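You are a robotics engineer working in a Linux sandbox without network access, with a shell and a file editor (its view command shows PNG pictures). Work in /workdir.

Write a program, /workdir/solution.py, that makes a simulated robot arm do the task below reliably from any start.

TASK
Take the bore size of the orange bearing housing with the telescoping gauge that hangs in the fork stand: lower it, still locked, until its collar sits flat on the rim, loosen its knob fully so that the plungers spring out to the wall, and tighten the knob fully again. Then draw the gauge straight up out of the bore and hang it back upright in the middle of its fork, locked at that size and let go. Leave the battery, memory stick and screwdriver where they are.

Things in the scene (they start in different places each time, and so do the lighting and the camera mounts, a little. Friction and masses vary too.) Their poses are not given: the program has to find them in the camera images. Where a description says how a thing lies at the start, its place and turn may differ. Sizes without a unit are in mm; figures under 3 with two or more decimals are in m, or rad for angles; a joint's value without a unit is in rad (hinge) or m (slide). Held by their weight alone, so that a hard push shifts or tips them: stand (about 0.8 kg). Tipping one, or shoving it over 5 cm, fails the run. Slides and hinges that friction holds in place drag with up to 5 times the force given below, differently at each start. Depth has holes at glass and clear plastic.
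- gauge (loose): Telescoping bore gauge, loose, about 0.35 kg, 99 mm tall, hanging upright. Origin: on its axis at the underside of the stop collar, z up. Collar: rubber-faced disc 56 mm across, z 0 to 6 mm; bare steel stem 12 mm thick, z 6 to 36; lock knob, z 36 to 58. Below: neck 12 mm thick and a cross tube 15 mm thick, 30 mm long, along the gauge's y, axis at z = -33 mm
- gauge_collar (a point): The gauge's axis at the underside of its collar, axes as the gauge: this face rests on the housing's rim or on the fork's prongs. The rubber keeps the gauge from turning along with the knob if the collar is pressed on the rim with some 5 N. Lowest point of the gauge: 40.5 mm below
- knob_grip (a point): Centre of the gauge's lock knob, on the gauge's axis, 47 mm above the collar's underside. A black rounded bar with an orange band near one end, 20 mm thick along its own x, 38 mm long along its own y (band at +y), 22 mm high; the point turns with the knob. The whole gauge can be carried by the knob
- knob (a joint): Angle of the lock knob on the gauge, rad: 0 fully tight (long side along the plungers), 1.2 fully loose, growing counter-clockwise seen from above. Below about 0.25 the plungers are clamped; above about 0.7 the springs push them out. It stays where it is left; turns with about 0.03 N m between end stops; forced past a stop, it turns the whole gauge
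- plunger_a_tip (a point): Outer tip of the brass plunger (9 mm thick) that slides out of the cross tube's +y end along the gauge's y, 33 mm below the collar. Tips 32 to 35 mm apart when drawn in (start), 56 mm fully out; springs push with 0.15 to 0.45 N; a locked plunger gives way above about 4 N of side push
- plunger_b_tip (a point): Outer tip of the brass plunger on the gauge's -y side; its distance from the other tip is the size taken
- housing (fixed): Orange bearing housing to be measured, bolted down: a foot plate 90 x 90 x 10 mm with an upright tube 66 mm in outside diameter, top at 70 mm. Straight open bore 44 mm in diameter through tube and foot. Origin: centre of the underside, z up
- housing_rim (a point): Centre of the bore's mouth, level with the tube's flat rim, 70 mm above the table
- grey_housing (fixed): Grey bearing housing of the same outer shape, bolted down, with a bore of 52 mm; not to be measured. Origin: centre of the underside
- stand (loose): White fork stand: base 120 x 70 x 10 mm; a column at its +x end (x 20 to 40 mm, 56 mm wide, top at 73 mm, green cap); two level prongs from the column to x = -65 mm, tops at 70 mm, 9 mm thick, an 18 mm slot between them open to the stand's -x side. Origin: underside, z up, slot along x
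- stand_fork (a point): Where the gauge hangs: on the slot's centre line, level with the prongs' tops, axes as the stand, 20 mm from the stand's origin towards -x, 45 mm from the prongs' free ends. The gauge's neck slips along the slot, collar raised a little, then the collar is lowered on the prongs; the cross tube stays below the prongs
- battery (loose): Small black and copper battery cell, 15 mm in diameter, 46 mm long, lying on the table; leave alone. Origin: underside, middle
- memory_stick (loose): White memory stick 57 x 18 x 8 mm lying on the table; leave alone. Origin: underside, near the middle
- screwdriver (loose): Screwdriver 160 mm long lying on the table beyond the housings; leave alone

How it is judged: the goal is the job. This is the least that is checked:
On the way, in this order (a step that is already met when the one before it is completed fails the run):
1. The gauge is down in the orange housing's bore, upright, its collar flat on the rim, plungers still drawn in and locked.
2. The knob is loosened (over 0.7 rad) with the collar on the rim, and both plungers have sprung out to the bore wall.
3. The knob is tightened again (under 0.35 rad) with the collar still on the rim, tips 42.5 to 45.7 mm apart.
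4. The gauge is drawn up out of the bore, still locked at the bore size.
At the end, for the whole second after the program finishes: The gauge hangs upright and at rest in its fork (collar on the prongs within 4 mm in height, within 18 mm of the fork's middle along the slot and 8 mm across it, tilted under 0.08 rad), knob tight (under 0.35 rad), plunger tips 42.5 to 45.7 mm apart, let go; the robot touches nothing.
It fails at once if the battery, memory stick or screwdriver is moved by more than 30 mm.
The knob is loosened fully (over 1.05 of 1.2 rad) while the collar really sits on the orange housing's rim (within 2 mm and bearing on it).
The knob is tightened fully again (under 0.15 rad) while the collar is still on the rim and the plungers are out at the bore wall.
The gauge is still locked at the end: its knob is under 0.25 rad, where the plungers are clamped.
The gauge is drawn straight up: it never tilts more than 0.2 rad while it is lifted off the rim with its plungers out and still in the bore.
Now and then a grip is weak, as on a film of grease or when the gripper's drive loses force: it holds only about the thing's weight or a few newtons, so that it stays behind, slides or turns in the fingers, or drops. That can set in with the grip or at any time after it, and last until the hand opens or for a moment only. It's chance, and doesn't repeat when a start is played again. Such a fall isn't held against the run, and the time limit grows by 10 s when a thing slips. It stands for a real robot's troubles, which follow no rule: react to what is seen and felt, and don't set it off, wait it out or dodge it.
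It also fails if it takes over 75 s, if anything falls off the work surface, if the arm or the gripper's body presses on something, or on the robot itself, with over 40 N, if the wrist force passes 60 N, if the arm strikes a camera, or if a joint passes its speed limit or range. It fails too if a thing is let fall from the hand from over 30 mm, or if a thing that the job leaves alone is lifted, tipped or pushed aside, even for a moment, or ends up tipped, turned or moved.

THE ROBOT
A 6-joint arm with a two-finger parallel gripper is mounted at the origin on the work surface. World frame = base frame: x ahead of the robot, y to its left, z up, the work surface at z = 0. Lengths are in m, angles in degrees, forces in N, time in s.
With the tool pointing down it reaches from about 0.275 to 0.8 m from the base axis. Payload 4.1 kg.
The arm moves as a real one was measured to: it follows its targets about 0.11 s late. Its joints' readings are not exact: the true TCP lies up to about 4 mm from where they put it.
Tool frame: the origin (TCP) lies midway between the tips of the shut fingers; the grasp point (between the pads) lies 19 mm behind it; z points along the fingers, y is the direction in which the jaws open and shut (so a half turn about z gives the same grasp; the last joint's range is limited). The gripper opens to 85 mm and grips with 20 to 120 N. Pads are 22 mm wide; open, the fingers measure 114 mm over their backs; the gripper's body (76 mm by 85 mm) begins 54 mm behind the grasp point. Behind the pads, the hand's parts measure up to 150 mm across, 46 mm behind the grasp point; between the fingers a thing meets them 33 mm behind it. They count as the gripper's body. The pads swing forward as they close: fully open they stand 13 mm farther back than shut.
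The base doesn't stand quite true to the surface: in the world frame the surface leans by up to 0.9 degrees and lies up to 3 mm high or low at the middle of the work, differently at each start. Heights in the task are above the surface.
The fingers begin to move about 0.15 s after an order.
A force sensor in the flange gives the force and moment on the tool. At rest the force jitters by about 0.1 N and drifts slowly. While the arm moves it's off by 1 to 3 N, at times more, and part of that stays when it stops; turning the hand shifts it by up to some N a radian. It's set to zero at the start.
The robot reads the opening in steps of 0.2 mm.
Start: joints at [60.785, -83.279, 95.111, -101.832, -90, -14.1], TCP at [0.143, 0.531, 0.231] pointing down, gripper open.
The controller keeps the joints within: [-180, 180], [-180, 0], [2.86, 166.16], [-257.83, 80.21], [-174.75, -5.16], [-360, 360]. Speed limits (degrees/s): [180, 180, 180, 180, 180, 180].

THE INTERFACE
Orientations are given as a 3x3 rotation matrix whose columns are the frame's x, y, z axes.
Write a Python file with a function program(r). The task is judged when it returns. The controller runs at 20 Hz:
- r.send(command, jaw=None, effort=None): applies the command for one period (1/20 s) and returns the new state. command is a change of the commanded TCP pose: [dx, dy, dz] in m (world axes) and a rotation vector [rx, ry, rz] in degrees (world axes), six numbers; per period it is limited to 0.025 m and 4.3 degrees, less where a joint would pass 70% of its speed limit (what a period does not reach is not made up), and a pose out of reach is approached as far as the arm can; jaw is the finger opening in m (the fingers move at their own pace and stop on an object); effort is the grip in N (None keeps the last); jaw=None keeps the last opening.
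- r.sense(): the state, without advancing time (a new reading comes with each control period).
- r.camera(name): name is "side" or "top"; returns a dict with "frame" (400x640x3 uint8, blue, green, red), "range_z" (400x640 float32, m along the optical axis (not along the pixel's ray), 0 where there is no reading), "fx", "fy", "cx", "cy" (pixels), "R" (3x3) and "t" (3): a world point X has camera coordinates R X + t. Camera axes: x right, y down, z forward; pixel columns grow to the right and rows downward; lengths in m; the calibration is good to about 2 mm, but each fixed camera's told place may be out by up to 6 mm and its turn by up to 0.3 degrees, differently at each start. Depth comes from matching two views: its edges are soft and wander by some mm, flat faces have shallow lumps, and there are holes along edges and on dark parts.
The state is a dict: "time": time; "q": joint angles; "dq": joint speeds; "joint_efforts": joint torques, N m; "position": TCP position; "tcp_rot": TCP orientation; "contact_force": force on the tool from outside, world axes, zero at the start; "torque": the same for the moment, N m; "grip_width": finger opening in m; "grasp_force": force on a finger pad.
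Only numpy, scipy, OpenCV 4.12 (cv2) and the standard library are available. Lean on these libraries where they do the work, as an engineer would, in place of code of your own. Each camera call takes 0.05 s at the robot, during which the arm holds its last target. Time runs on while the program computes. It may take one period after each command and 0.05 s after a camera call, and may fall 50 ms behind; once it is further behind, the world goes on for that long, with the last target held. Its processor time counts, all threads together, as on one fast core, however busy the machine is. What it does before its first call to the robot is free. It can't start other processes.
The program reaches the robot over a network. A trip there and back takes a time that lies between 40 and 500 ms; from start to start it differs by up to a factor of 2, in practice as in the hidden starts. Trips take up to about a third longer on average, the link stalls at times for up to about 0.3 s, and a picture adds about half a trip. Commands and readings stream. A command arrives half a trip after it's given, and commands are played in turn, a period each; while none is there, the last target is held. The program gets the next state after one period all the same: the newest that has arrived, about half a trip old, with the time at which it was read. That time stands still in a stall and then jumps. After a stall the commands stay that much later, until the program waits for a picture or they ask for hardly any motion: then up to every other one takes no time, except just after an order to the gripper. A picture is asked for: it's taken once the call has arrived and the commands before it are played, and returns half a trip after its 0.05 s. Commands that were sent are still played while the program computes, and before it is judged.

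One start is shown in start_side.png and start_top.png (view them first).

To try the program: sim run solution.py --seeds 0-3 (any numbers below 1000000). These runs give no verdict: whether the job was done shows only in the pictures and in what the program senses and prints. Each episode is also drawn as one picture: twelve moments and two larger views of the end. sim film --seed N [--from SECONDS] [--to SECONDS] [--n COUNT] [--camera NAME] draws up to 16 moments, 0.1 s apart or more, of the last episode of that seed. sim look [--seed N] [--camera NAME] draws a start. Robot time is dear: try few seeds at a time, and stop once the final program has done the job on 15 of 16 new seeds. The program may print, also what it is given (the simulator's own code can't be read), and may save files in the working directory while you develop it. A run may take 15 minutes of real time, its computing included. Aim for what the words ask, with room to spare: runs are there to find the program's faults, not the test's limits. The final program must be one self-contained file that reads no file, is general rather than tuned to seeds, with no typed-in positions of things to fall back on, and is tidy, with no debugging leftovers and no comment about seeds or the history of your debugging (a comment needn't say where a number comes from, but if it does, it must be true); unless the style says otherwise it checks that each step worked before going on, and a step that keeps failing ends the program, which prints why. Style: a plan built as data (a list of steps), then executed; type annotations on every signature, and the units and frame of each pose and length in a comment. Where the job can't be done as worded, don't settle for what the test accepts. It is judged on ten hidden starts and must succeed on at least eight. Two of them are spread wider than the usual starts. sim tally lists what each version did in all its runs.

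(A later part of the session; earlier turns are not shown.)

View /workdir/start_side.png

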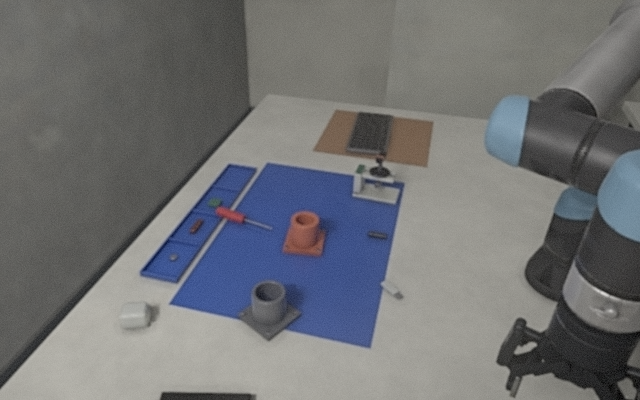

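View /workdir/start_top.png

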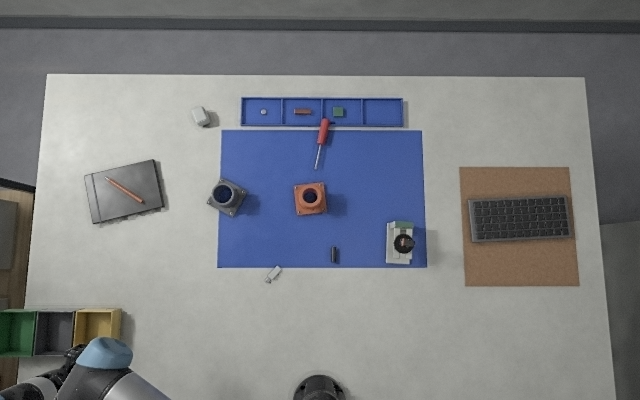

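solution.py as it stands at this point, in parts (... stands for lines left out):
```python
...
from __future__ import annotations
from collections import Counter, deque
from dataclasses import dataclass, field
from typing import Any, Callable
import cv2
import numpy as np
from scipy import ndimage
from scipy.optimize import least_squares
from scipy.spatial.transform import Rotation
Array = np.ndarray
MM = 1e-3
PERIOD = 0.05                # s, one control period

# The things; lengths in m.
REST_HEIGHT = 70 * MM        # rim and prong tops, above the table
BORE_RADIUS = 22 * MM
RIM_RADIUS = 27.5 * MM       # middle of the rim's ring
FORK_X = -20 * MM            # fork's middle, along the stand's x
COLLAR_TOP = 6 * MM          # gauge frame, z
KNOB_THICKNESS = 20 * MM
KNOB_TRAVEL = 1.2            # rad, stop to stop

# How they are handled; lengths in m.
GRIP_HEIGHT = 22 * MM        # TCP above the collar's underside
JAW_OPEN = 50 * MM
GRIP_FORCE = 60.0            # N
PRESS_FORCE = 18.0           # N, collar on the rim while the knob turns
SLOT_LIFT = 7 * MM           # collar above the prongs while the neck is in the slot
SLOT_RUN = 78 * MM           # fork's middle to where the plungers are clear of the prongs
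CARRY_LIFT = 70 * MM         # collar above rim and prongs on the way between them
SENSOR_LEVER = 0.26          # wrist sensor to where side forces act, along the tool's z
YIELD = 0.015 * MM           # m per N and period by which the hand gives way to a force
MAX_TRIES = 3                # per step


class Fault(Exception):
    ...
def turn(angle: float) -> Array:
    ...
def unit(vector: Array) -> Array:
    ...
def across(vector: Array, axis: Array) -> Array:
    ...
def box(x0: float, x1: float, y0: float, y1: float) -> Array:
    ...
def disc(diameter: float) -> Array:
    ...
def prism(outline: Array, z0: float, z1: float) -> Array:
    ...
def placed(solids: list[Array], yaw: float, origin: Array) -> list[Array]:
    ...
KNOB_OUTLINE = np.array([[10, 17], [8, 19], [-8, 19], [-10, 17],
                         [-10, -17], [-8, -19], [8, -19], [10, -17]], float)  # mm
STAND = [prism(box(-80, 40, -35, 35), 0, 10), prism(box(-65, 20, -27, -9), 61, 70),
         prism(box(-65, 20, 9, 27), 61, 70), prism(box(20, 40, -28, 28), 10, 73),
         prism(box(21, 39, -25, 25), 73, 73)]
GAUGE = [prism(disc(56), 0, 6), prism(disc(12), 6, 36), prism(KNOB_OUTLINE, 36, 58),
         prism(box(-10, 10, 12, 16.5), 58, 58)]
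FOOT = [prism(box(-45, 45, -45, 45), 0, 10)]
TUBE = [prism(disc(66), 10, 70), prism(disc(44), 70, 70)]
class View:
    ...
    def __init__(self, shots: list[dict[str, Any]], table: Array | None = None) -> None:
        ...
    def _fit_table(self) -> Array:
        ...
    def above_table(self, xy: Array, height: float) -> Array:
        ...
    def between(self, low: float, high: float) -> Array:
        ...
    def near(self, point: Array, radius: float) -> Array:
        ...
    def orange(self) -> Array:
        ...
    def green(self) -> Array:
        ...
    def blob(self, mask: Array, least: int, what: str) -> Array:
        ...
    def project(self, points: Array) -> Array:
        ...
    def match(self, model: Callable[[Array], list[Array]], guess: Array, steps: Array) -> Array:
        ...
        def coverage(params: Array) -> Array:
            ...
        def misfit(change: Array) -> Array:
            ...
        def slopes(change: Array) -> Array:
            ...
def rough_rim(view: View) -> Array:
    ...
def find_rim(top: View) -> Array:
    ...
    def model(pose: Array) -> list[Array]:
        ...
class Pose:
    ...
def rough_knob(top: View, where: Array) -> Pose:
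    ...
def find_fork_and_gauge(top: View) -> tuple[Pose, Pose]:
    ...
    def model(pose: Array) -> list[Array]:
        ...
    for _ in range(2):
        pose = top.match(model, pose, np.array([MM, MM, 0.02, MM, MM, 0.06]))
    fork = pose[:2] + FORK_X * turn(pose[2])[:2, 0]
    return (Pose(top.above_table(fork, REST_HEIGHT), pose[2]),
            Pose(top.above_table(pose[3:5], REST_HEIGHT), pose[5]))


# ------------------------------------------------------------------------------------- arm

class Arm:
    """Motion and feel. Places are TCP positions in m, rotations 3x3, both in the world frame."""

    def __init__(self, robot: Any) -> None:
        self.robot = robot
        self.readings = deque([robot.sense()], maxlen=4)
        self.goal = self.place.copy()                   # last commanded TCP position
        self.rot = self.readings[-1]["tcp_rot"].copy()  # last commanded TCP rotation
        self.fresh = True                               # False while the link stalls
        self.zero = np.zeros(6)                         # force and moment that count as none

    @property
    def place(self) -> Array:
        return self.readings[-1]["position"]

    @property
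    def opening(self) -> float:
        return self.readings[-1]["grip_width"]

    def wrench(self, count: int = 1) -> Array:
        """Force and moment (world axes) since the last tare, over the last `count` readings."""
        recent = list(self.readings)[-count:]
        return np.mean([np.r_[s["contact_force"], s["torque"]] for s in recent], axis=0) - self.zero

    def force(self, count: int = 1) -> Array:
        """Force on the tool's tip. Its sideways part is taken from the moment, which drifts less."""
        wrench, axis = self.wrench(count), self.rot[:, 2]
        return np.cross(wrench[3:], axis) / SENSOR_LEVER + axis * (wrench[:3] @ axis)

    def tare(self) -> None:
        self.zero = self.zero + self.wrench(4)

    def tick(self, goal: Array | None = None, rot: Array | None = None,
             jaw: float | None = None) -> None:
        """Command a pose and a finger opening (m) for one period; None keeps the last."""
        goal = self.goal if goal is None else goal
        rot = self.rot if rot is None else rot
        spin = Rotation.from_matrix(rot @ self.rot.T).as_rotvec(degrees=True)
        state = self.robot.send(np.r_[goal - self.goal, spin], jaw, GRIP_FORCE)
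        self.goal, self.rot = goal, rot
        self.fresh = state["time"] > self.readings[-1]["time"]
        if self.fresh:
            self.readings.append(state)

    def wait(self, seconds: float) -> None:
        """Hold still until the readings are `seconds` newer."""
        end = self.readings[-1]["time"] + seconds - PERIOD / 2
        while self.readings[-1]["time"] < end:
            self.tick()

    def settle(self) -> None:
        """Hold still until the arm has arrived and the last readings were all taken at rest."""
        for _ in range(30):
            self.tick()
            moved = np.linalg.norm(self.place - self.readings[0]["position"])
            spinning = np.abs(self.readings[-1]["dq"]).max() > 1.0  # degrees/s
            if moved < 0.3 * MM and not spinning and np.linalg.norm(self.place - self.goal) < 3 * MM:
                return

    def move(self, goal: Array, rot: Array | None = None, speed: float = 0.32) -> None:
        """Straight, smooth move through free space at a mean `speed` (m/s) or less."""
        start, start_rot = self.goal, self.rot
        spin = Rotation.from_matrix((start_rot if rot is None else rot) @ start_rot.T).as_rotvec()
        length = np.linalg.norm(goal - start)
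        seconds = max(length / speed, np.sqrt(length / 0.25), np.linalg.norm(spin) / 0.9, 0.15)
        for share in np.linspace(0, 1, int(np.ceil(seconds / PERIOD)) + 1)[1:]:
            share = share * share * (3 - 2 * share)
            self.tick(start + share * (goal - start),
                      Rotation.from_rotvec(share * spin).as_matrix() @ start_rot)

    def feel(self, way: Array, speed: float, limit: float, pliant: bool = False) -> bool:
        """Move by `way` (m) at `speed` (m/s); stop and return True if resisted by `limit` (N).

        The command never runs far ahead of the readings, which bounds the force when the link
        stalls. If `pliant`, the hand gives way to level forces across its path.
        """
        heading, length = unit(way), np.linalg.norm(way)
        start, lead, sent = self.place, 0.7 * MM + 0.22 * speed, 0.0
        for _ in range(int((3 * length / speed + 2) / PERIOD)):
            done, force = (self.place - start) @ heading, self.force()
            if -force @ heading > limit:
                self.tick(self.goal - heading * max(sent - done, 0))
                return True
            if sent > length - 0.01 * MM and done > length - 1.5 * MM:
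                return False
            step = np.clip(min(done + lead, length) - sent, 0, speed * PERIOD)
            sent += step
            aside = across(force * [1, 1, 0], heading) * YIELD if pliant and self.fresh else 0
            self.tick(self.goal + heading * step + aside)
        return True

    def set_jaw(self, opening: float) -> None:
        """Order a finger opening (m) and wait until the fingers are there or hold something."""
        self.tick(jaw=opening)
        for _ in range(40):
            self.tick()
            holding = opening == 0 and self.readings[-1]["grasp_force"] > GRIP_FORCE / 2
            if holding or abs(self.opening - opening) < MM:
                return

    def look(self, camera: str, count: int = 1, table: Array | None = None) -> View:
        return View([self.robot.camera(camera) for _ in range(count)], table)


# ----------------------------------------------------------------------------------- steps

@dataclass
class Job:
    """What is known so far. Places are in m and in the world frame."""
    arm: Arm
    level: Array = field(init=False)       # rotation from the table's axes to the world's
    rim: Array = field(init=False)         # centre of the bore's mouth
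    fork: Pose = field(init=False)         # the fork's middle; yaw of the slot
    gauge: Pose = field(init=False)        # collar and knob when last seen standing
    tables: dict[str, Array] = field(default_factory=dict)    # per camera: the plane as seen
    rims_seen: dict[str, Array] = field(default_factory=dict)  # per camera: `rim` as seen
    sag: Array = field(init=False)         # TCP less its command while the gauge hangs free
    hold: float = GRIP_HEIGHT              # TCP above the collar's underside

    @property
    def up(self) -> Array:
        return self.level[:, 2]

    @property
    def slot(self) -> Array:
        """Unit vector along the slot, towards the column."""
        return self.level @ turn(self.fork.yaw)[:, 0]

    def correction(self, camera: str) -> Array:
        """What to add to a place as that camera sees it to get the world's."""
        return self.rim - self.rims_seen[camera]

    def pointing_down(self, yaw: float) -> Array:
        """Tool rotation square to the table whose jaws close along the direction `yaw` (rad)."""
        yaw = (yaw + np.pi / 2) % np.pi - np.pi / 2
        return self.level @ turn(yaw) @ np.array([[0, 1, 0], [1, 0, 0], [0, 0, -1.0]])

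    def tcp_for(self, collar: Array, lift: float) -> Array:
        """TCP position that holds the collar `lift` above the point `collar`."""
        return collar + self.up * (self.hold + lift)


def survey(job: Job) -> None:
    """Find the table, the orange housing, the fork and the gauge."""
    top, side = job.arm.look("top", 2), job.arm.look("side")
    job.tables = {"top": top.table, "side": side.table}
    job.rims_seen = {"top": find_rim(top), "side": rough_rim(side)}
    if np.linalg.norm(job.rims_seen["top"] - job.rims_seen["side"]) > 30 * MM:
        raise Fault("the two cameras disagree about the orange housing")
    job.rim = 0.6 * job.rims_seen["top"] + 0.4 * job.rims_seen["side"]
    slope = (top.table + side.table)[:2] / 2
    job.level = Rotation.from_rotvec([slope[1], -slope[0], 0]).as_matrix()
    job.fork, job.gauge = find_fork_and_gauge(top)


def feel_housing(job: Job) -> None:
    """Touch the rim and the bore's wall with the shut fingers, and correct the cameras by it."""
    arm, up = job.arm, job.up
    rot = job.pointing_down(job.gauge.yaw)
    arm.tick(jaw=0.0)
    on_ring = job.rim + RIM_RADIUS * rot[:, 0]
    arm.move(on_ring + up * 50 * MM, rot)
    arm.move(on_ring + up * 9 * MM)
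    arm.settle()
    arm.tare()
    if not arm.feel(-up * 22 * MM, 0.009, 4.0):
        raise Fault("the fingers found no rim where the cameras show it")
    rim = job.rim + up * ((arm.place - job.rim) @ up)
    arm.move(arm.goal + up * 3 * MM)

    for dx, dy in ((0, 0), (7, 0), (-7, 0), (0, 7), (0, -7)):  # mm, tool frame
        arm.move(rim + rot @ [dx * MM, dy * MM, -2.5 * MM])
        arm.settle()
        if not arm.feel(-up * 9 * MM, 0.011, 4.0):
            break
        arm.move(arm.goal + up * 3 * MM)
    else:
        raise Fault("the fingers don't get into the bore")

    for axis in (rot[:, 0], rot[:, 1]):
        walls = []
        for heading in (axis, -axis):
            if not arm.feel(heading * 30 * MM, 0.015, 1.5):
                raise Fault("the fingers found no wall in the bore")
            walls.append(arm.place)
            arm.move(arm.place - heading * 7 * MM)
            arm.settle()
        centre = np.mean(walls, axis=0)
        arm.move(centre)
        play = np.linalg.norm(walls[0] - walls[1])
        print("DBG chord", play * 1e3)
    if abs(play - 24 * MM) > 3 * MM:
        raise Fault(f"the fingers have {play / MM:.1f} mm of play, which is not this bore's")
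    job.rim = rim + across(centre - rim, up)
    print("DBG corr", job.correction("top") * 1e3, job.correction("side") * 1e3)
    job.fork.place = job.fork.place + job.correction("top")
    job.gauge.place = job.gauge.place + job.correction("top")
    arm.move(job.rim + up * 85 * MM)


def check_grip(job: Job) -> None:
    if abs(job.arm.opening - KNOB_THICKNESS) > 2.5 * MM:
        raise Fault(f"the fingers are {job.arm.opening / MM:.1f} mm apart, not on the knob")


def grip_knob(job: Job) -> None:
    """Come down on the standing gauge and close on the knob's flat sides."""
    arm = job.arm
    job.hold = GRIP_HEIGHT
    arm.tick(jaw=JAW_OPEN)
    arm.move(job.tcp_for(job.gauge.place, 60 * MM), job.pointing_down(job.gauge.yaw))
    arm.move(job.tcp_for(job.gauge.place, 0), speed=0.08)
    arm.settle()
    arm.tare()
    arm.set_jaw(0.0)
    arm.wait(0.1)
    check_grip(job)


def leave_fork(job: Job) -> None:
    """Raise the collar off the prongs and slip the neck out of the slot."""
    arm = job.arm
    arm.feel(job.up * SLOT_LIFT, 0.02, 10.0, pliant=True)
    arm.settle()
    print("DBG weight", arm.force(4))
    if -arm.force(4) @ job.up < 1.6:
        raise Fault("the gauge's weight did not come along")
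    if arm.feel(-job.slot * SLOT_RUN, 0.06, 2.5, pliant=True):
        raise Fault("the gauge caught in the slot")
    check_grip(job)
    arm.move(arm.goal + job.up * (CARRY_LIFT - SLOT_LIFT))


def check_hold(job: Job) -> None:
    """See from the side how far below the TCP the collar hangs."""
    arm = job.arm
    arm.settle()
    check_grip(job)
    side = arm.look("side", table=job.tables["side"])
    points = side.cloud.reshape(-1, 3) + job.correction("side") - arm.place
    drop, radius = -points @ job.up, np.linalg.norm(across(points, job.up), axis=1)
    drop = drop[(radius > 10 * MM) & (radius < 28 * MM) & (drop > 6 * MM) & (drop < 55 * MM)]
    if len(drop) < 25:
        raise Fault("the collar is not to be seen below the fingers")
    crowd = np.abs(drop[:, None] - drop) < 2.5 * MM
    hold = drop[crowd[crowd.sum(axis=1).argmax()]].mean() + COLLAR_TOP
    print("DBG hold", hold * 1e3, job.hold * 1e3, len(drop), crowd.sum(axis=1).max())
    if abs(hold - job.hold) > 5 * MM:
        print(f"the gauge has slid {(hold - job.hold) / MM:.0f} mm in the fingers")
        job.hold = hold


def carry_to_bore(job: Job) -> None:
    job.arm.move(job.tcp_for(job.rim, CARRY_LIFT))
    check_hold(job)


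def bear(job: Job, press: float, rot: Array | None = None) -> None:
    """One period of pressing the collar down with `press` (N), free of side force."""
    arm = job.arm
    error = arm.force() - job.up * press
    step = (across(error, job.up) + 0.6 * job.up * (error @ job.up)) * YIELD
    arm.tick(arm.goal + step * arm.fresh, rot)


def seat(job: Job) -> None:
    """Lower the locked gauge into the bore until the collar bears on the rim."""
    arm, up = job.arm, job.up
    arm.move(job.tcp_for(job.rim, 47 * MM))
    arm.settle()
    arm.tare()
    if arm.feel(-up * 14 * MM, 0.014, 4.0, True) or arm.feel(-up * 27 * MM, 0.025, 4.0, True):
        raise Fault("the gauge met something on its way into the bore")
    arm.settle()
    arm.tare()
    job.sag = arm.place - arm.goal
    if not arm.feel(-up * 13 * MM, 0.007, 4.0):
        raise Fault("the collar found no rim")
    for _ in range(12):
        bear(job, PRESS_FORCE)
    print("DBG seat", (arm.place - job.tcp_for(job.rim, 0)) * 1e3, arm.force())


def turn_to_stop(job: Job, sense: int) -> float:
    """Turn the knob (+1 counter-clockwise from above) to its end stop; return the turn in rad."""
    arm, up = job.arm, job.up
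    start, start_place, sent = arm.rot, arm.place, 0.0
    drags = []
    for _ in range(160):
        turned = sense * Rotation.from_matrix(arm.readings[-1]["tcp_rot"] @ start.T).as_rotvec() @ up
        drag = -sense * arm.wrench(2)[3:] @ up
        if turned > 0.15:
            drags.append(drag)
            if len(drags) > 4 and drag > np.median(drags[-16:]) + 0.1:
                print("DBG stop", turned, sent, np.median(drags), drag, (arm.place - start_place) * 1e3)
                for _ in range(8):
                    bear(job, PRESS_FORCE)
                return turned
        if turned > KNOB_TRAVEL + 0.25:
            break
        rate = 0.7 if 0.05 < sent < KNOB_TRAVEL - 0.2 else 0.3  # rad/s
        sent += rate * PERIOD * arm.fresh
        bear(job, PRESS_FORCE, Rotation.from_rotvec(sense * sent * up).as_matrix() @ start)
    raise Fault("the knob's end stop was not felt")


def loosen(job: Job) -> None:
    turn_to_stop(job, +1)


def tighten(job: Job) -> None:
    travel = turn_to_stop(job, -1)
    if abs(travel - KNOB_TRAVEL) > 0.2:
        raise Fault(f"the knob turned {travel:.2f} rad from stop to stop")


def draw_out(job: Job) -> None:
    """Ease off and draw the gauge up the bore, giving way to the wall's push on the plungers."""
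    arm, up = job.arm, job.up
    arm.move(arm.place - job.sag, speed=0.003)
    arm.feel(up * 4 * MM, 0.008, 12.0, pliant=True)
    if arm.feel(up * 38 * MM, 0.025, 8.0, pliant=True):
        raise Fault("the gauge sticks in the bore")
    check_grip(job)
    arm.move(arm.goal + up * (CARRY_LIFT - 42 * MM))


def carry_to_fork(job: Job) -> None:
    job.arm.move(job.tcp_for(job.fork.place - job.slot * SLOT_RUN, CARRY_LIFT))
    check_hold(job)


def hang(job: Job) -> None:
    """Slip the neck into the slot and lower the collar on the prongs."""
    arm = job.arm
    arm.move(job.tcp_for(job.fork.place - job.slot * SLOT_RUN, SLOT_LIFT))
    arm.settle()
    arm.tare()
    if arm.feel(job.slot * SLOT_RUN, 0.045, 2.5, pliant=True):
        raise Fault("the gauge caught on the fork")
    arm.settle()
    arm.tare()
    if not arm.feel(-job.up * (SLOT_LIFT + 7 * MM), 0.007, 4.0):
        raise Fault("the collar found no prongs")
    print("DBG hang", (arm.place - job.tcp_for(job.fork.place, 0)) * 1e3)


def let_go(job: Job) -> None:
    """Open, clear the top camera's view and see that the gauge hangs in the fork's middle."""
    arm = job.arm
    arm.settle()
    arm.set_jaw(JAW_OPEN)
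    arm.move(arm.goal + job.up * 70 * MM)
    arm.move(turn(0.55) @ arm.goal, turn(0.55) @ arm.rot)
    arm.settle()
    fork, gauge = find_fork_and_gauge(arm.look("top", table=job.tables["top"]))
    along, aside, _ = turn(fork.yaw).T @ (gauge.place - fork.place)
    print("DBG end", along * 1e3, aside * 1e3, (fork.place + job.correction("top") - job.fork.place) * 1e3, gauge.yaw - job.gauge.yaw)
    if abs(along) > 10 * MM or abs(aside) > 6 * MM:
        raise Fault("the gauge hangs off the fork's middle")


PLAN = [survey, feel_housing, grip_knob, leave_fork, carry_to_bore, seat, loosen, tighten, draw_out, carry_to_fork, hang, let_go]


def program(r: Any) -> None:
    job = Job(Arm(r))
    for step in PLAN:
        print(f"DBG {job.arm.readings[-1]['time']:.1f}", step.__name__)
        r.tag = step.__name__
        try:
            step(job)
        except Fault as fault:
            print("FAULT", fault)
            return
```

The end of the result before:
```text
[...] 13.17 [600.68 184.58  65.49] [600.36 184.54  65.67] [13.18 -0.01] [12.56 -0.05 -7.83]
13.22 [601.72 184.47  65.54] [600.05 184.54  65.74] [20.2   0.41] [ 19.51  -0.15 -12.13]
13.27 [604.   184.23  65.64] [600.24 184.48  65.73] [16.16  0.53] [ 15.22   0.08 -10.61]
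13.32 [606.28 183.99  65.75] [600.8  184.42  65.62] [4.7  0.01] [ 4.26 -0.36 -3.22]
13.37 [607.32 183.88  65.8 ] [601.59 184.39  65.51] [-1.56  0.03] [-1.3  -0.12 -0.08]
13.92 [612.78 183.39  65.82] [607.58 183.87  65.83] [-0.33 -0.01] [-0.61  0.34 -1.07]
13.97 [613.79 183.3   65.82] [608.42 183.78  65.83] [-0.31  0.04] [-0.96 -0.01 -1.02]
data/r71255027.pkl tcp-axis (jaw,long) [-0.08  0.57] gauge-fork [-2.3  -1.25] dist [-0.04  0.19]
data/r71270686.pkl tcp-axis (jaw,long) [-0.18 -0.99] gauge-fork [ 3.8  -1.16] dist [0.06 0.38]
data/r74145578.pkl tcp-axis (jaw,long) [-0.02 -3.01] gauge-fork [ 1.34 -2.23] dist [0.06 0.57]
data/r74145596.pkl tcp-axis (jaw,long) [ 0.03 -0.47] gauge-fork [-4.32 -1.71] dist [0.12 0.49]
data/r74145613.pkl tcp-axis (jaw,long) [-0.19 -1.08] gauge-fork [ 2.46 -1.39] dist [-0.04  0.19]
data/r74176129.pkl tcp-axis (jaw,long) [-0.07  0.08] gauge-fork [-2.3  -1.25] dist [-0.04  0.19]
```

```bash
cd /workdir; cat > t6.py <<'E'
import solution as S,pickle,glob,numpy as np
from solution import prism,disc,box,KNOB_OUTLINE as K
V=[S.View(pickle.load(open(f,'rb'))['top']) for f in sorted(glob.glob('data/g*.pkl'))]
base=None
for name,G in dict(orig=S.GAUGE,flat=[prism(disc(56),6,6)]+S.GAUGE[1:],nostem=[prism(disc(56),6,6),prism(K,36,58),prism(box(-10.5,10.5,12,16.5),36,58)],
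   band=[prism(disc(56),6,6),prism(disc(12),6,36),prism(box(-10,10,-19,12),36,58),prism(box(-10,10,12,16.5),36,58),prism(box(-9,9,16.5,19),36,58)]).items():
    S.GAUGE=G; o=[]
    for v in V:
        fk,g=S.find_fork_and_gauge(v); o.append([*(S.turn(fk.yaw).T@(g.place-fk.place))[:2]*1e3,np.degrees(g.yaw)])
    o=np.array(o); base=o if base is None else base
    print(name,o[:,1].mean().round(2),o[:,1].std().round(2),o[:,0].mean().round(2),(o[:,2]-base[:,2]).round(0))
E
OMP_NUM_THREADS=1 python3 t6.py
```

```text
orig -1.68 0.84 -0.02 [0. 0. 0. 0. 0. 0. 0. 0. 0. 0. 0. 0. 0. 0. 0. 0.]
flat -1.88 0.78 0.08 [-1.  2.  2. -0.  0. -0.  0.  1.  2.  1. -1.  2.  1.  1. -0. -1.]
nostem -1.92 0.78 0.03 [-1.  1. -0.  0. -1. -1.  0.  0.  2. -0. -1.  2.  1.  2. -1. -0.]
band -1.88 0.82 0.12 [-2. -1.  0. -1. -1. -5. -1.  1.  2.  0. -1.  0.  3. -0.  0. -0.]
```

```bash
cd /workdir; python3 - <<'E'
s=open('solution.py').read()
head=s[:s.index("# ------------------------------------------------------------------------------------- arm")]
head=head.replace("PRESS_FORCE = 18.0 ","PRESS_FORCE = 26.0 ").replace("CARRY_LIFT = 70","CARRY_LIFT = 75")
head=head.replace("COLLAR_TOP = 6","PRONG_REACH = 45 * MM        # fork's middle to the prongs' free ends\nCOLLAR_TOP = 6")
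head=head.rstrip()+'''


def find_gauge_in_bore(top: View, rim: Array) -> Pose:
    """Collar and knob of the gauge resting on the housing whose mouth is at `rim`; as seen."""
    gauge = rough_knob(top, top.near(rim, 45 * MM))
    tube = placed(TUBE, 0, top.above_table(rim[:2], 0))

    def model(pose: Array) -> list[Array]:
        return tube + placed(GAUGE, pose[2], top.above_table(pose[:2], REST_HEIGHT))

    pose = top.match(model, np.r_[gauge.place[:2], gauge.yaw], np.array([MM, MM, 0.06]))
    return Pose(top.above_table(pose[:2], REST_HEIGHT), pose[2])


'''
body='''# ------------------------------------------------------------------------------------- arm

class Arm:
    """Motion and feel. Places are TCP positions in m, rotations 3x3, both in the world frame."""

    def __init__(self, robot: Any) -> None:
        self.robot = robot
        self.readings = deque([robot.sense()], maxlen=4)
        self.goal = self.place.copy()            # last commanded TCP position
        self.rot = self.state["tcp_rot"].copy()  # last commanded TCP rotation
        self.fresh = True                        # False while the link stalls
        self.zero = np.zeros(6)                  # force and moment that count as none
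        self.resistance = np.zeros(3)            # force that last stopped `feel`

    @property
    def state(self) -> dict[str, Any]:
        return self.readings[-1]

    @property
    def place(self) -> Array:
        return self.state["position"]

    @property
    def on_knob(self) -> bool:
        """Whether the fingers stand as far apart as the knob is thick."""
        return abs(self.state["grip_width"] - KNOB_THICKNESS) < 4 * MM

    def wrench(self, count: int = 1) -> Array:
        """Force and moment (world axes) since the last tare, over the last `count` readings."""
        recent = list(self.readings)[-count:]
        return np.mean([np.r_[s["contact_force"], s["torque"]] for s in recent], axis=0) - self.zero

    def force(self, count: int = 1) -> Array:
        """Force on the tool's tip. Its sideways part is taken from the moment, which drifts less."""
        wrench, axis = self.wrench(count), self.rot[:, 2]
        return np.cross(wrench[3:], axis) / SENSOR_LEVER + axis * (wrench[:3] @ axis)

    def tare(self) -> None:
        """Come to rest and count the present load as none."""
        self.settle()
        self.zero = self.zero + self.wrench(4)

    def tick(self, goal: Array | None = None, rot: Array | None = None,
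             jaw: float | None = None) -> None:
        """Command a pose and a finger opening (m) for one period; None keeps the last."""
        goal = self.goal if goal is None else goal
        rot = self.rot if rot is None else rot
        spin = Rotation.from_matrix(rot @ self.rot.T).as_rotvec(degrees=True)
        state = self.robot.send(np.r_[goal - self.goal, spin], jaw, GRIP_FORCE)
        self.goal, self.rot = goal, rot
        self.fresh = state["time"] > self.state["time"]
        if self.fresh:
            self.readings.append(state)

    def settle(self) -> None:
        """Hold still until the arm has arrived and the last readings were all taken at rest."""
        for _ in range(40):
            self.tick()
            moved = np.linalg.norm(self.place - self.readings[0]["position"])
            spinning = np.abs(self.state["dq"]).max() > 1.0  # degrees/s
            if moved < 0.3 * MM and not spinning and np.linalg.norm(self.place - self.goal) < 4 * MM:
                return
        self.goal, self.rot = self.place, self.state["tcp_rot"]
        raise Fault("the arm did not get where it was sent")

    def move(self, goal: Array, rot: Array | None = None, speed: float = 0.3) -> None:
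        """Straight, smooth move through free space at a mean `speed` (m/s) or less."""
        start, start_rot = self.goal, self.rot
        spin = Rotation.from_matrix((start_rot if rot is None else rot) @ start_rot.T).as_rotvec()
        length = np.linalg.norm(goal - start)
        acceleration = 0.8 if self.on_knob else 1.5  # m/s^2
        seconds = max(length / speed, np.sqrt(6 * length / acceleration), np.linalg.norm(spin) / 0.9)
        for share in np.linspace(0, 1, int(seconds / PERIOD) + 2)[1:]:
            share = share * share * (3 - 2 * share)
            self.tick(start + share * (goal - start),
                      Rotation.from_rotvec(share * spin).as_matrix() @ start_rot)

    def feel(self, way: Array, speed: float, limit: float, pliant: bool = False) -> bool:
        """Move by `way` (m) at `speed` (m/s); stop and return True if resisted by `limit` (N).

        The command never runs far ahead of the readings, which bounds the force when the link
        stalls. If `pliant`, the hand gives way to level forces across its path.
        """
        heading, length = unit(way), np.linalg.norm(way)
        start, lead, sent = self.goal, 1.2 * MM + 0.2 * speed, 0.0
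        for _ in range(int((4 * length / speed + 2) / PERIOD)):
            done, force = (self.place - start) @ heading, self.force()
            if -force @ heading > limit:
                self.resistance = force
                self.tick(self.goal - heading * max(sent - done, 0))
                return True
            if sent > length - 0.01 * MM and done > length - 1.5 * MM:
                return False
            step = np.clip(min(done + lead, length) - sent, 0, speed * PERIOD)
            sent += step
            aside = across(force * [1, 1, 0], heading) * YIELD if pliant and self.fresh else 0
            self.tick(self.goal + heading * step + aside)
        raise Fault("the arm does not follow")

    def set_jaw(self, opening: float) -> None:
        """Order a finger opening (m) and wait until the fingers are there or hold something."""
        self.tick(jaw=opening)
        for _ in range(30):
            self.tick()
            holding = opening == 0 and min(s["grasp_force"] for s in self.readings) > GRIP_FORCE / 2
            if holding or abs(self.state["grip_width"] - opening) < MM:
                return

    def look(self, camera: str, count: int = 1, table: Array | None = None) -> View:
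        return View([self.robot.camera(camera) for _ in range(count)], table)


# ------------------------------------------------------------------------------- job state

@dataclass
class Job:
    """What is known so far. Places and lengths are in m and in the world frame."""
    arm: Arm
    level: Array = field(init=False)   # rotation from the table's axes to the world's
    rim: Array = field(init=False)     # centre of the bore's mouth
    fork: Pose = field(init=False)     # the fork's middle and the slot's direction
    gauge: Pose = field(init=False)    # collar and knob when last seen at rest
    tables: dict[str, Array] = field(default_factory=dict)     # per camera: the plane as seen
    rims_seen: dict[str, Array] = field(default_factory=dict)  # per camera: `rim` as seen
    hold: float = GRIP_HEIGHT          # TCP above the collar's underside
    sag: Array = field(default_factory=lambda: np.zeros(3))    # TCP less command, gauge hanging
    nudge: Array = field(default_factory=lambda: np.zeros(3))  # sidestep after a blocked entry
    seated_at: float = 0.0             # TCP above the rim when the collar was pressed on it
    measured: bool = False             # the plungers are locked at the bore's size

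    @property
    def up(self) -> Array:
        return self.level[:, 2]

    @property
    def fork_axes(self) -> Array:
        """Columns: along the slot towards the column, across it, up."""
        return self.level @ turn(self.fork.yaw)

    def correction(self, camera: str) -> Array:
        """What to add to a place as that camera sees it to get the world's."""
        return self.rim - self.rims_seen[camera]

    def pointing_down(self, yaw: float) -> Array:
        """Tool rotation square to the table whose jaws close along the direction `yaw` (rad)."""
        yaw = (yaw + np.pi / 2) % np.pi - np.pi / 2
        return self.level @ turn(yaw) @ np.array([[0, 1, 0], [1, 0, 0], [0, 0, -1.0]])

    def tcp_for(self, collar: Array, lift: float) -> Array:
        """TCP position that holds the collar `lift` above the point `collar`."""
        return collar + self.up * (self.hold + lift) + self.nudge

    def from_fork(self) -> Array:
        """The held collar's place relative to the fork's middle, in the fork's axes."""
        return (self.arm.place - self.tcp_for(self.fork.place, 0)) @ self.fork_axes

    def over_rim(self) -> float:
        """Height of the TCP above the rim."""
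        return (self.arm.place - self.rim) @ self.up


# ----------------------------------------------------------------------- finding the things

def survey(job: Job) -> None:
    """Find the table and the orange housing with both cameras, and the gauge in its fork."""
    top, side = job.arm.look("top", 2), job.arm.look("side")
    job.tables = {"top": top.table, "side": side.table}
    slope = (top.table + side.table)[:2] / 2
    job.level = Rotation.from_rotvec([slope[1], -slope[0], 0]).as_matrix()
    job.rims_seen = {"top": find_rim(top), "side": rough_rim(side)}
    if np.linalg.norm(job.rims_seen["top"] - job.rims_seen["side"]) > 30 * MM:
        raise Fault("the two cameras disagree about the orange housing")
    job.rim = (job.rims_seen["top"] + job.rims_seen["side"]) / 2
    note_fork_and_gauge(job, top)


def note_fork_and_gauge(job: Job, top: View) -> None:
    """The neck hangs in the slot, so fork and gauge both tell where its centre line is."""
    job.fork, job.gauge = find_fork_and_gauge(top)
    sideways = job.fork_axes[:, 1]
    apart = (job.gauge.place - job.fork.place) @ sideways
    if abs(apart) > 7 * MM:
        raise Fault("the gauge does not hang in the slot")
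    job.fork.place += job.correction("top") + sideways * apart / 2
    job.gauge.place += job.correction("top") - sideways * apart / 2


def feel_housing(job: Job) -> None:
    """Touch the rim and the bore's wall with the shut fingers, and correct all places by it."""
    arm, up = job.arm, job.up
    rot = job.pointing_down(job.gauge.yaw)
    on_ring = job.rim + RIM_RADIUS * rot[:, 0]
    arm.tick(jaw=0.0)
    arm.move(on_ring + up * 80 * MM, rot)
    arm.move(on_ring + up * 12 * MM)
    arm.tare()
    if not arm.feel(-up * 25 * MM, 0.009, 4.0):
        raise Fault("the fingers found no rim where the cameras show it")
    rim = job.rim + up * job.over_rim()
    arm.move(arm.goal + up * 3 * MM)

    for dx, dy in ((0, 0), (7, 0), (-7, 0), (0, 7), (0, -7)):  # mm, tool frame
        arm.move(rim + rot @ [dx * MM, dy * MM, -2.5 * MM])
        arm.settle()
        if not arm.feel(-up * 10 * MM, 0.011, 4.0):
            break
        arm.move(across(arm.goal - rim, up) + rim + up * 3 * MM)
    else:
        raise Fault("the fingers don't get into the bore")

    for axis in (rot[:, 0], rot[:, 1]):
        walls = []
        for heading in (axis, -axis):
            if not arm.feel(heading * 30 * MM, 0.015, 1.5):
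                raise Fault("the fingers found no wall in the bore")
            walls.append(arm.place)
            arm.move(arm.place - heading * 7 * MM if len(walls) == 1 else np.mean(walls, axis=0))
            arm.settle()
    play = np.linalg.norm(walls[0] - walls[1])
    if not 20 * MM < play < 30 * MM:
        raise Fault(f"the fingers have {play / MM:.1f} mm of play, which is not this bore's")
    error = rim + across(np.mean(walls, axis=0) - rim, up) - job.rim
    job.rim += error
    job.fork.place += error
    job.gauge.place += error
    print("DBG play", play * 1e3, "err", error * 1e3)
    arm.move(job.tcp_for(job.rim, CARRY_LIFT))


# ---------------------------------------------------------------------- holding the gauge

def check_held(job: Job) -> None:
    if not job.arm.on_knob:
        raise Fault("the knob is not between the fingers")


def check_firm(job: Job) -> None:
    check_held(job)
    if job.arm.state["grasp_force"] < GRIP_FORCE / 2:
        raise Fault("the fingers have lost their force")


def check_hold(job: Job) -> None:
    """See from the side whether the gauge has slid down in the fingers, and allow for it."""
    arm = job.arm
    arm.settle()
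    side = arm.look("side", table=job.tables["side"])
    points = side.cloud.reshape(-1, 3) + job.correction("side") - arm.place
    drop, radius = -points @ job.up, np.linalg.norm(across(points, job.up), axis=1)
    drop = drop[(radius > 10 * MM) & (radius < 28 * MM) & (drop > 6 * MM) & (drop < 55 * MM)]
    alike = np.abs(drop[:, None] - drop) < 2.5 * MM
    arm.tick()
    check_held(job)
    if alike.sum(axis=1).max(initial=0) >= 20:  # the collar's top is the densest level sheet
        hold = drop[alike[alike.sum(axis=1).argmax()]].mean() + COLLAR_TOP
        print("DBG hold", hold * 1e3, alike.sum(axis=1).max())
        if abs(hold - job.hold) > 5 * MM:
            print(f"The gauge has slid {(hold - job.hold) / MM:.0f} mm in the fingers.")
            job.hold = hold


def grip_knob(job: Job) -> None:
    """Come down on the resting gauge and close on the knob's flat sides."""
    arm = job.arm
    job.hold, job.nudge = GRIP_HEIGHT, np.zeros(3)
    rot = job.pointing_down(job.gauge.yaw - 0.04)  # err clockwise, which can't loosen the knob
    arm.tick(jaw=JAW_OPEN)
    arm.move(job.tcp_for(job.gauge.place, 60 * MM), rot)
    arm.move(job.tcp_for(job.gauge.place, 0))
    arm.tare()
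    arm.set_jaw(0.0)
    check_firm(job)


def lift_and_weigh(job: Job, speed: float, least: float) -> None:
    """Raise the collar by SLOT_LIFT at `speed` (m/s); the pull must be `least` (N) or more.

    The lift ends on the way down, so that a gauge that stayed behind pushes instead of pulling.
    """
    arm = job.arm
    if arm.feel(job.up * (SLOT_LIFT + 3.5 * MM), speed, 12.0, pliant=True):
        raise Fault("the gauge is stuck")
    arm.move(arm.goal - job.up * 3.5 * MM)
    arm.settle()
    check_firm(job)
    print("DBG weight", arm.force(4))
    if -arm.force(4) @ job.up < least:
        raise Fault("the gauge stayed behind")


def release(job: Job) -> None:
    """Open the fingers and rise clear of the knob."""
    arm = job.arm
    arm.set_jaw(JAW_OPEN)
    if arm.state["grip_width"] < JAW_OPEN - 5 * MM:
        raise Fault("the fingers don't open")
    arm.move(arm.goal + job.up * max(GRIP_HEIGHT + CARRY_LIFT - job.over_rim(), 0))


def look_past_arm(job: Job, place: Array) -> View:
    """Swing the arm to the left of `place` (m, world) and take a picture from above."""
    arm = job.arm
    swing = np.arctan2(place[1], place[0]) + 0.6 - np.arctan2(arm.goal[1], arm.goal[0])
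    legs = int(abs(swing) / 0.9) + 1
    for _ in range(legs):
        arm.move(turn(swing / legs) @ arm.goal, turn(swing / legs) @ arm.rot)
    arm.settle()
    return arm.look("top", 2, job.tables["top"])


# ------------------------------------------------------------------------------ at the fork

def lift_off_prongs(job: Job) -> None:
    lift_and_weigh(job, 0.025, 1.5)


def slide_in_slot(job: Job, along: float, limit: float = 2.5) -> None:
    """Move the neck along the slot to `along` (m from the fork's middle) against `limit` (N)."""
    slot, sideways, _ = job.fork_axes.T
    if job.arm.feel(slot * (along - job.from_fork()[0]), 0.05, limit, pliant=True):
        push = job.arm.resistance @ sideways
        if abs(push) > 0.5:
            job.nudge = job.nudge + sideways * np.sign(push) * 2.5 * MM
        raise Fault("the gauge caught on the fork")
    check_held(job)


def leave_slot(job: Job) -> None:
    slide_in_slot(job, -SLOT_RUN)
    job.arm.move(job.arm.goal + job.up * (CARRY_LIFT - SLOT_LIFT))


def carry_to_fork(job: Job) -> None:
    """Bring the gauge down in front of the slot's mouth."""
    arm, mouth = job.arm, job.fork.place - job.fork_axes[:, 0] * SLOT_RUN
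    arm.move(job.tcp_for(mouth, CARRY_LIFT))
    check_hold(job)
    arm.move(job.tcp_for(mouth, SLOT_LIFT))
    arm.tare()


def slide_to_middle(job: Job) -> None:
    slide_in_slot(job, 0.0)


def set_on_prongs(job: Job) -> None:
    arm = job.arm
    arm.tare()
    if not arm.feel(-job.up * (SLOT_LIFT + 7 * MM), 0.007, 3.5):
        raise Fault("the collar found no prongs")
    arm.settle()
    print("DBG hang", job.from_fork() * 1e3)


def hangs_in_middle(job: Job) -> bool:
    return bool(np.linalg.norm(job.gauge.place - job.fork.place) < 8 * MM)


def confirm_hanging(job: Job) -> None:
    before = job.fork.place
    note_fork_and_gauge(job, look_past_arm(job, job.fork.place))
    print("DBG end", (job.gauge.place - job.fork.place) * 1e3, (job.fork.place - before) * 1e3)
    if not hangs_in_middle(job):
        raise Fault("the gauge hangs off the fork's middle")


# --------------------------------------------------------------------------- at the housing

def carry_to_bore(job: Job) -> None:
    job.arm.move(job.tcp_for(job.rim, CARRY_LIFT))
    check_hold(job)


def lower_into_bore(job: Job) -> None:
    """Lower the locked gauge until the collar touches the rim."""
    arm, up = job.arm, job.up
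    arm.move(job.tcp_for(job.rim, 48 * MM))
    arm.tare()
    if arm.feel(-up * 15 * MM, 0.014, 4.0, pliant=True):
        plungers = arm.rot[:, 0]
        job.nudge = job.nudge + plungers * np.sign(arm.resistance @ plungers) * 3.5 * MM
        raise Fault("the gauge met the rim")
    if arm.feel(-up * 27 * MM, 0.02, 4.0, pliant=True):
        raise Fault("the gauge stopped short in the bore")
    arm.tare()
    job.sag = arm.place - arm.goal
    if not arm.feel(-up * 13 * MM, 0.007, 4.0):
        raise Fault("the collar found no rim")
    if job.hold > GRIP_HEIGHT + 8 * MM:
        raise Fault("too little of the knob is between the pads to turn it")


def bear(job: Job, rot: Array | None = None) -> None:
    """One period of pressing the collar on the rim, free of side force, with the hand at `rot`."""
    arm = job.arm
    arm.tick(arm.goal + (arm.force() - job.up * PRESS_FORCE) * YIELD * 0.9 * arm.fresh, rot)
    check_firm(job)
    if job.seated_at - job.over_rim() > 3 * MM:
        raise Fault("the fingers slide down the knob")


def press_collar(job: Job) -> None:
    job.seated_at = job.over_rim()
    for _ in range(60):
        bear(job)
        if job.arm.force(2) @ job.up > 0.85 * PRESS_FORCE:
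            print("DBG seat", (job.arm.place - job.tcp_for(job.rim, 0)) * 1e3, job.arm.force())
            return
    raise Fault("the collar does not bear on the rim")


def turn_to_stop(job: Job, sense: int) -> float:
    """Turn the knob (+1: counter-clockwise from above) to its end stop; return the turn in rad."""
    arm, up = job.arm, job.up
    start, sent, drags = arm.rot, 0.0, []
    for _ in range(160):
        turned = sense * Rotation.from_matrix(arm.state["tcp_rot"] @ start.T).as_rotvec() @ up
        if turned > KNOB_TRAVEL + 0.25:
            break
        if turned > 0.1:
            drags.append(-sense * arm.wrench(2)[3:] @ up)  # N m against the turn
            if drags[-1] > min(np.median(drags[-20:]), 0.18) + 0.11:
                for _ in range(8):
                    bear(job)
                print("DBG stop", turned, np.median(drags), drags[-1], -sense * arm.wrench(2)[3:] @ up)
                return turned
        rate = 0.7 if 0.05 < sent < KNOB_TRAVEL - 0.2 else 0.3  # rad/s
        sent += rate * PERIOD * arm.fresh
        bear(job, Rotation.from_rotvec(sense * sent * up).as_matrix() @ start)
    raise Fault("the knob's end stop was not felt")


def loosen(job: Job) -> None:
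    job.measured = False
    turn_to_stop(job, +1)


def tighten(job: Job) -> None:
    """The whole travel between two felt stops shows that the knob was loose and is now tight."""
    travel = turn_to_stop(job, -1)
    if not -0.06 < travel - KNOB_TRAVEL < 0.2:
        raise Fault(f"the knob turned {travel:.2f} rad from stop to stop")
    job.measured = True


def draw_out(job: Job) -> None:
    """Ease off and draw the gauge up the bore, giving way to the wall's push on the plungers."""
    arm = job.arm
    arm.move(arm.place - job.sag, speed=0.004)
    lift_and_weigh(job, 0.012, -2.0)
    if arm.feel(job.up * 36 * MM, 0.025, 10.0, pliant=True):
        raise Fault("the gauge sticks in the bore")
    check_held(job)
    job.nudge = np.zeros(3)
    arm.move(arm.goal + job.up * (CARRY_LIFT - SLOT_LIFT - 36 * MM))


# --------------------------------------------------------------------------------- recovery

def back_off(job: Job) -> None:
    """Rise from the housing with the empty hand."""
    job.arm.move(job.arm.goal + job.up * 40 * MM)


def secure_gauge(job: Job) -> list[Step]:
    """Set the gauge down where it has support; if it has none, make ready to go on with it."""
    arm, up = job.arm, job.up
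    arm.tick(arm.place)
    arm.settle()
    if not JAW_OPEN - 5 * MM > arm.state["grip_width"] > 8 * MM:
        return START_OVER
    along, aside, lift = job.from_fork()
    at_fork = -SLOT_RUN - 10 * MM < along < 30 * MM and abs(aside) < 20 * MM and lift < 25 * MM
    in_slot = at_fork and along > 3 * MM - PRONG_REACH
    in_bore = (np.linalg.norm(across(arm.place - job.rim, up)) < 15 * MM
               and job.over_rim() - job.hold < 32 * MM)
    if in_slot and along < -25 * MM:
        slide_in_slot(job, -20 * MM, 6.0)
    if in_slot or in_bore:
        drop = job.from_fork()[2] if in_slot else job.over_rim() - job.hold
        arm.feel(-up * max(drop + 4 * MM, MM), 0.012, 5.0, pliant=True)
        return START_OVER
    if at_fork:
        arm.move(arm.goal - job.fork_axes[:, 0] * (SLOT_RUN + along), speed=0.05)
    arm.move(arm.goal + up * (job.hold + CARRY_LIFT - job.over_rim()))
    return RETURN if job.measured else INSERT + MEASURE + RETURN


def find_gauge_again(job: Job) -> list[Step]:
    """See where the gauge has come to rest, and plan the rest of the job from there."""
    top = look_past_arm(job, job.arm.goal)
    standing = top.between(108 * MM, 145 * MM)
    rim = job.rims_seen["top"]
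    if (standing & top.near(rim, 45 * MM)).sum() >= 25:
        job.gauge = find_gauge_in_bore(top, rim)
        job.gauge.place += job.correction("top")
        return [GRIP] + MEASURE + RETURN
    note_fork_and_gauge(job, top)
    if not job.measured:
        return FETCH + INSERT + MEASURE + RETURN
    return [] if hangs_in_middle(job) else [GRIP, LIFT] + HANG


# ------------------------------------------------------------------------------------- plan

@dataclass(frozen=True)
class Step:
    """`action` raises Fault if it did not work, and may return a new rest of the plan."""
    name: str
    action: Callable[[Job], list[Step] | None]


SURVEY = Step("survey the table", survey)
FEEL = Step("feel for the bore", feel_housing)
GRIP = Step("grip the knob", grip_knob)
LIFT = Step("lift off the prongs", lift_off_prongs)
RELEASE = Step("let go", release)

FETCH = [GRIP, LIFT, Step("leave the slot", leave_slot)]
INSERT = [Step("carry to the housing", carry_to_bore), Step("lower into the bore", lower_into_bore)]
MEASURE = [Step("press the collar on the rim", press_collar), Step("loosen the knob", loosen),
           Step("tighten the knob", tighten), Step("draw the gauge out", draw_out)]
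HANG = [Step("slide to the fork's middle", slide_to_middle), Step("set on the prongs", set_on_prongs),
        RELEASE, Step("confirm that it hangs", confirm_hanging)]
RETURN = [Step("carry to the fork", carry_to_fork)] + HANG
PLAN = [SURVEY, FEEL] + FETCH + INSERT + MEASURE + RETURN

START_OVER = [RELEASE, Step("find the gauge again", find_gauge_again)]
RECOVER = [Step("secure the gauge", secure_gauge)]
REMEDIES = {SURVEY: PLAN, FEEL: [Step("back off", back_off)] + PLAN[1:]}


def program(r: Any) -> None:
    """Execute the plan. After a fault, go on with the step's remedy, or else with RECOVER."""
    job, plan, faults = Job(Arm(r)), list(PLAN), Counter()
    while plan:
        step = plan.pop(0)
        r.tag = step.action.__name__; print(f"DBG {job.arm.state['time']:.1f} {r.tag}")
        try:
            rest = step.action(job)
        except Fault as fault:
            faults[step] += 1
            print(f"Step '{step.name}' failed: {fault}.")
            if faults[step] >= MAX_TRIES:
                print(f"Giving up: step '{step.name}' keeps failing.")
                return
            rest = REMEDIES.get(step, RECOVER)
        if rest is not None:
            plan = list(rest)
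    print("The gauge hangs in its fork, locked at the bore's size.")
'''
open('solution.py','w').write(head+body)
E
cat > summ.sh <<'E'
#!/bin/bash
# compact view of a run's output
awk '/^seed .*: /{print; next} /DBG [0-9.]+ [a-z_]+$/{printf " %s@%s",$3,$2; next} {sub(/^ +/,""); sub(/DBG /,""); printf "\n      %s",$0} /LOG|hangs in|Giving/{print ""}' "$@" | sed -E 's/([0-9]\.[0-9]{2})[0-9]+/\1/g' | grep -v drawn
E
chmod +x summ.sh; cat solution.py wrap.py > dev.py && sim run dev.py --seeds 5-10 > out.txt; ./summ.sh out.txt
```

```text
seed 5: ran (49.43 s, 0.36 s of it while the program computed)

      peaks (forces smoothed over 0.04 s; joint_speed as a share of its limit): {'wrist_N': 26.55, 'joint_speed': 0.3}
      printed:
      LOG data/r81130067.pkl
 survey@0.0 feel_housing@0.0
      play 20.05 err [-0.69 -4.15  4.33] grip_knob@13.1 lift_off_prongs@16.2
      weight [-0.03  0.18 -3.58] leave_slot@17.4 carry_to_bore@19.9
      hold 23.66 267 lower_into_bore@22.3 press_collar@27.0
      seat [-0.27 -0.29  0.23] [-7.42 -4.32 23.48] loosen@27.6
      stop 1.23 0.08 0.21 0.39 tighten@30.5
      stop 1.23 0.05 0.23 0.33 draw_out@33.4
      weight [0.14 0.34 0.03] carry_to_fork@37.9
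      hold 23.73 85 slide_to_middle@41.6 set_on_prongs@43.5
      hang [ 0.39 -0.03  0.09] release@45.0 confirm_hanging@46.0
      end [-0.65  0.1   0.  ] [0.55 0.23 0.  ]
      The gauge hangs in its fork, locked at the bore's size.
seed 6: ran (39.1 s, 0.16 s of it while the program computed)

      peaks (forces smoothed over 0.04 s; joint_speed as a share of its limit): {'wrist_N': 25.38, 'joint_speed': 0.28}
      printed:
      LOG data/r81130014.pkl
 survey@0.0 feel_housing@0.0
      Step 'feel for the bore' failed: the fingers have 19.7 mm of play, which is not this bore's. back_off@13.4 feel_housing@13.8
      Step 'feel for the bore' failed: the fingers have 20.0 mm of play, which is not this bore's. back_off@25.6 feel_housing@26.0
      Step 'feel for the bore' failed: the fingers have 20.0 mm of play, which is not this bore's.
      Giving up: step 'feel for the bore' keeps failing.
seed 7: ran (61.57 s, 0.43 s of it while the program computed)

      peaks (forces smoothed over 0.04 s; joint_speed as a share of its limit): {'wrist_N': 24.99, 'joint_speed': 0.36}
      printed:
      LOG data/r81130054.pkl
 survey@0.0 feel_housing@0.0
      Step 'feel for the bore' failed: the fingers have 19.9 mm of play, which is not this bore's. back_off@13.7 feel_housing@14.1
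      play 20.30 err [-0.63 -2.08  2.33] grip_knob@25.9 lift_off_prongs@28.6
      weight [-0.01  0.1  -3.71] leave_slot@29.8 carry_to_bore@32.3
      hold 25.40 63 lower_into_bore@34.6 press_collar@39.3
      seat [-0.11 -0.05  0.05] [-4.73  0.75 22.5 ] loosen@40.1
      stop 1.16 0.05 0.28 0.32 tighten@42.7
      stop 1.22 0.04 0.18 0.33 draw_out@45.9
      weight [-0.05 -0.04 -0.8 ] carry_to_fork@50.4
      hold 19.78 80 slide_to_middle@53.8 set_on_prongs@55.6
      hang [ 0.32 -0.09  0.12] release@57.2 confirm_hanging@58.2
      end [ 0.96 -0.2   0.01] [ 0.12 -0.22 -0.  ]
      The gauge hangs in its fork, locked at the bore's size.
seed 8: ran (49.11 s, 0.37 s of it while the program computed)

      peaks (forces smoothed over 0.04 s; joint_speed as a share of its limit): {'wrist_N': 26.08, 'joint_speed': 0.41}
      printed:
      LOG data/r81130126.pkl
 survey@0.0 feel_housing@0.0
      play 20.30 err [-0.03  1.38 -0.34] grip_knob@13.4 lift_off_prongs@16.6
      weight [-0.01  0.02 -3.82] leave_slot@17.7 carry_to_bore@20.2
      hold 22.85 261 lower_into_bore@22.8 press_collar@27.4
      seat [-0.06 -0.13  0.14] [-6.89 -3.45 24.24] loosen@28.0
      stop 1.16 0.00 0.22 0.21 tighten@30.6
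      stop 1.22 0.05 0.16 0.31 draw_out@33.5
      weight [-0.05  0.26 -0.05] carry_to_fork@37.9
      hold 20.84 80 slide_to_middle@41.5 set_on_prongs@43.2
      hang [ 0.32 -0.16  0.02] release@44.8 confirm_hanging@45.8
      end [-0.67 -0.13 -0.  ] [-0.07 -0.06  0.  ]
      The gauge hangs in its fork, locked at the bore's size.
seed 9: ran (29.85 s, 0.17 s of it while the program computed)

      peaks (forces smoothed over 0.04 s; joint_speed as a share of its limit): {'wrist_N': 25.15, 'joint_speed': 0.54}
      printed:
      LOG data/r82798888.pkl
 survey@0.0 feel_housing@0.0
      Step 'feel for the bore' failed: the fingers have 19.9 mm of play, which is not this bore's. back_off@10.2 feel_housing@10.6
      Step 'feel for the bore' failed: the fingers have 19.9 mm of play, which is not this bore's. back_off@19.3 feel_housing@19.7
      Step 'feel for the bore' failed: the fingers have 19.9 mm of play, which is not this bore's.
      Giving up: step 'feel for the bore' keeps failing.
seed 10: ran (50.47 s, 0.47 s of it while the program computed)

      peaks (forces smoothed over 0.04 s; joint_speed as a share of its limit): {'wrist_N': 25.96, 'joint_speed': 0.4}
      printed:
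      LOG data/r83192244.pkl
 survey@0.0 feel_housing@0.0
      play 20.12 err [ 0.18 -5.42  4.2 ] grip_knob@13.6 lift_off_prongs@16.7
      weight [-0.11 -0.06 -4.73] leave_slot@17.8 carry_to_bore@20.4
      hold 19.24 126 lower_into_bore@22.9 press_collar@28.0
      seat [-0.25 -0.07 -2.09] [-7.65 -0.54 23.23] loosen@28.5
      stop 1.12 0.10 0.29 0.33 tighten@31.1
      stop 1.22 0.03 0.23 0.37 draw_out@34.1
      weight [0.14 0.03 0.48] carry_to_fork@38.8
      hold 20.68 49 slide_to_middle@42.5 set_on_prongs@44.4
      hang [0.22 0.05 0.17] release@45.9 confirm_hanging@46.9
      end [-0.71  0.18  0.01] [ 0.07 -0.32 -0.  ]
      The gauge hangs in its fork, locked at the bore's size.

      6 run
```

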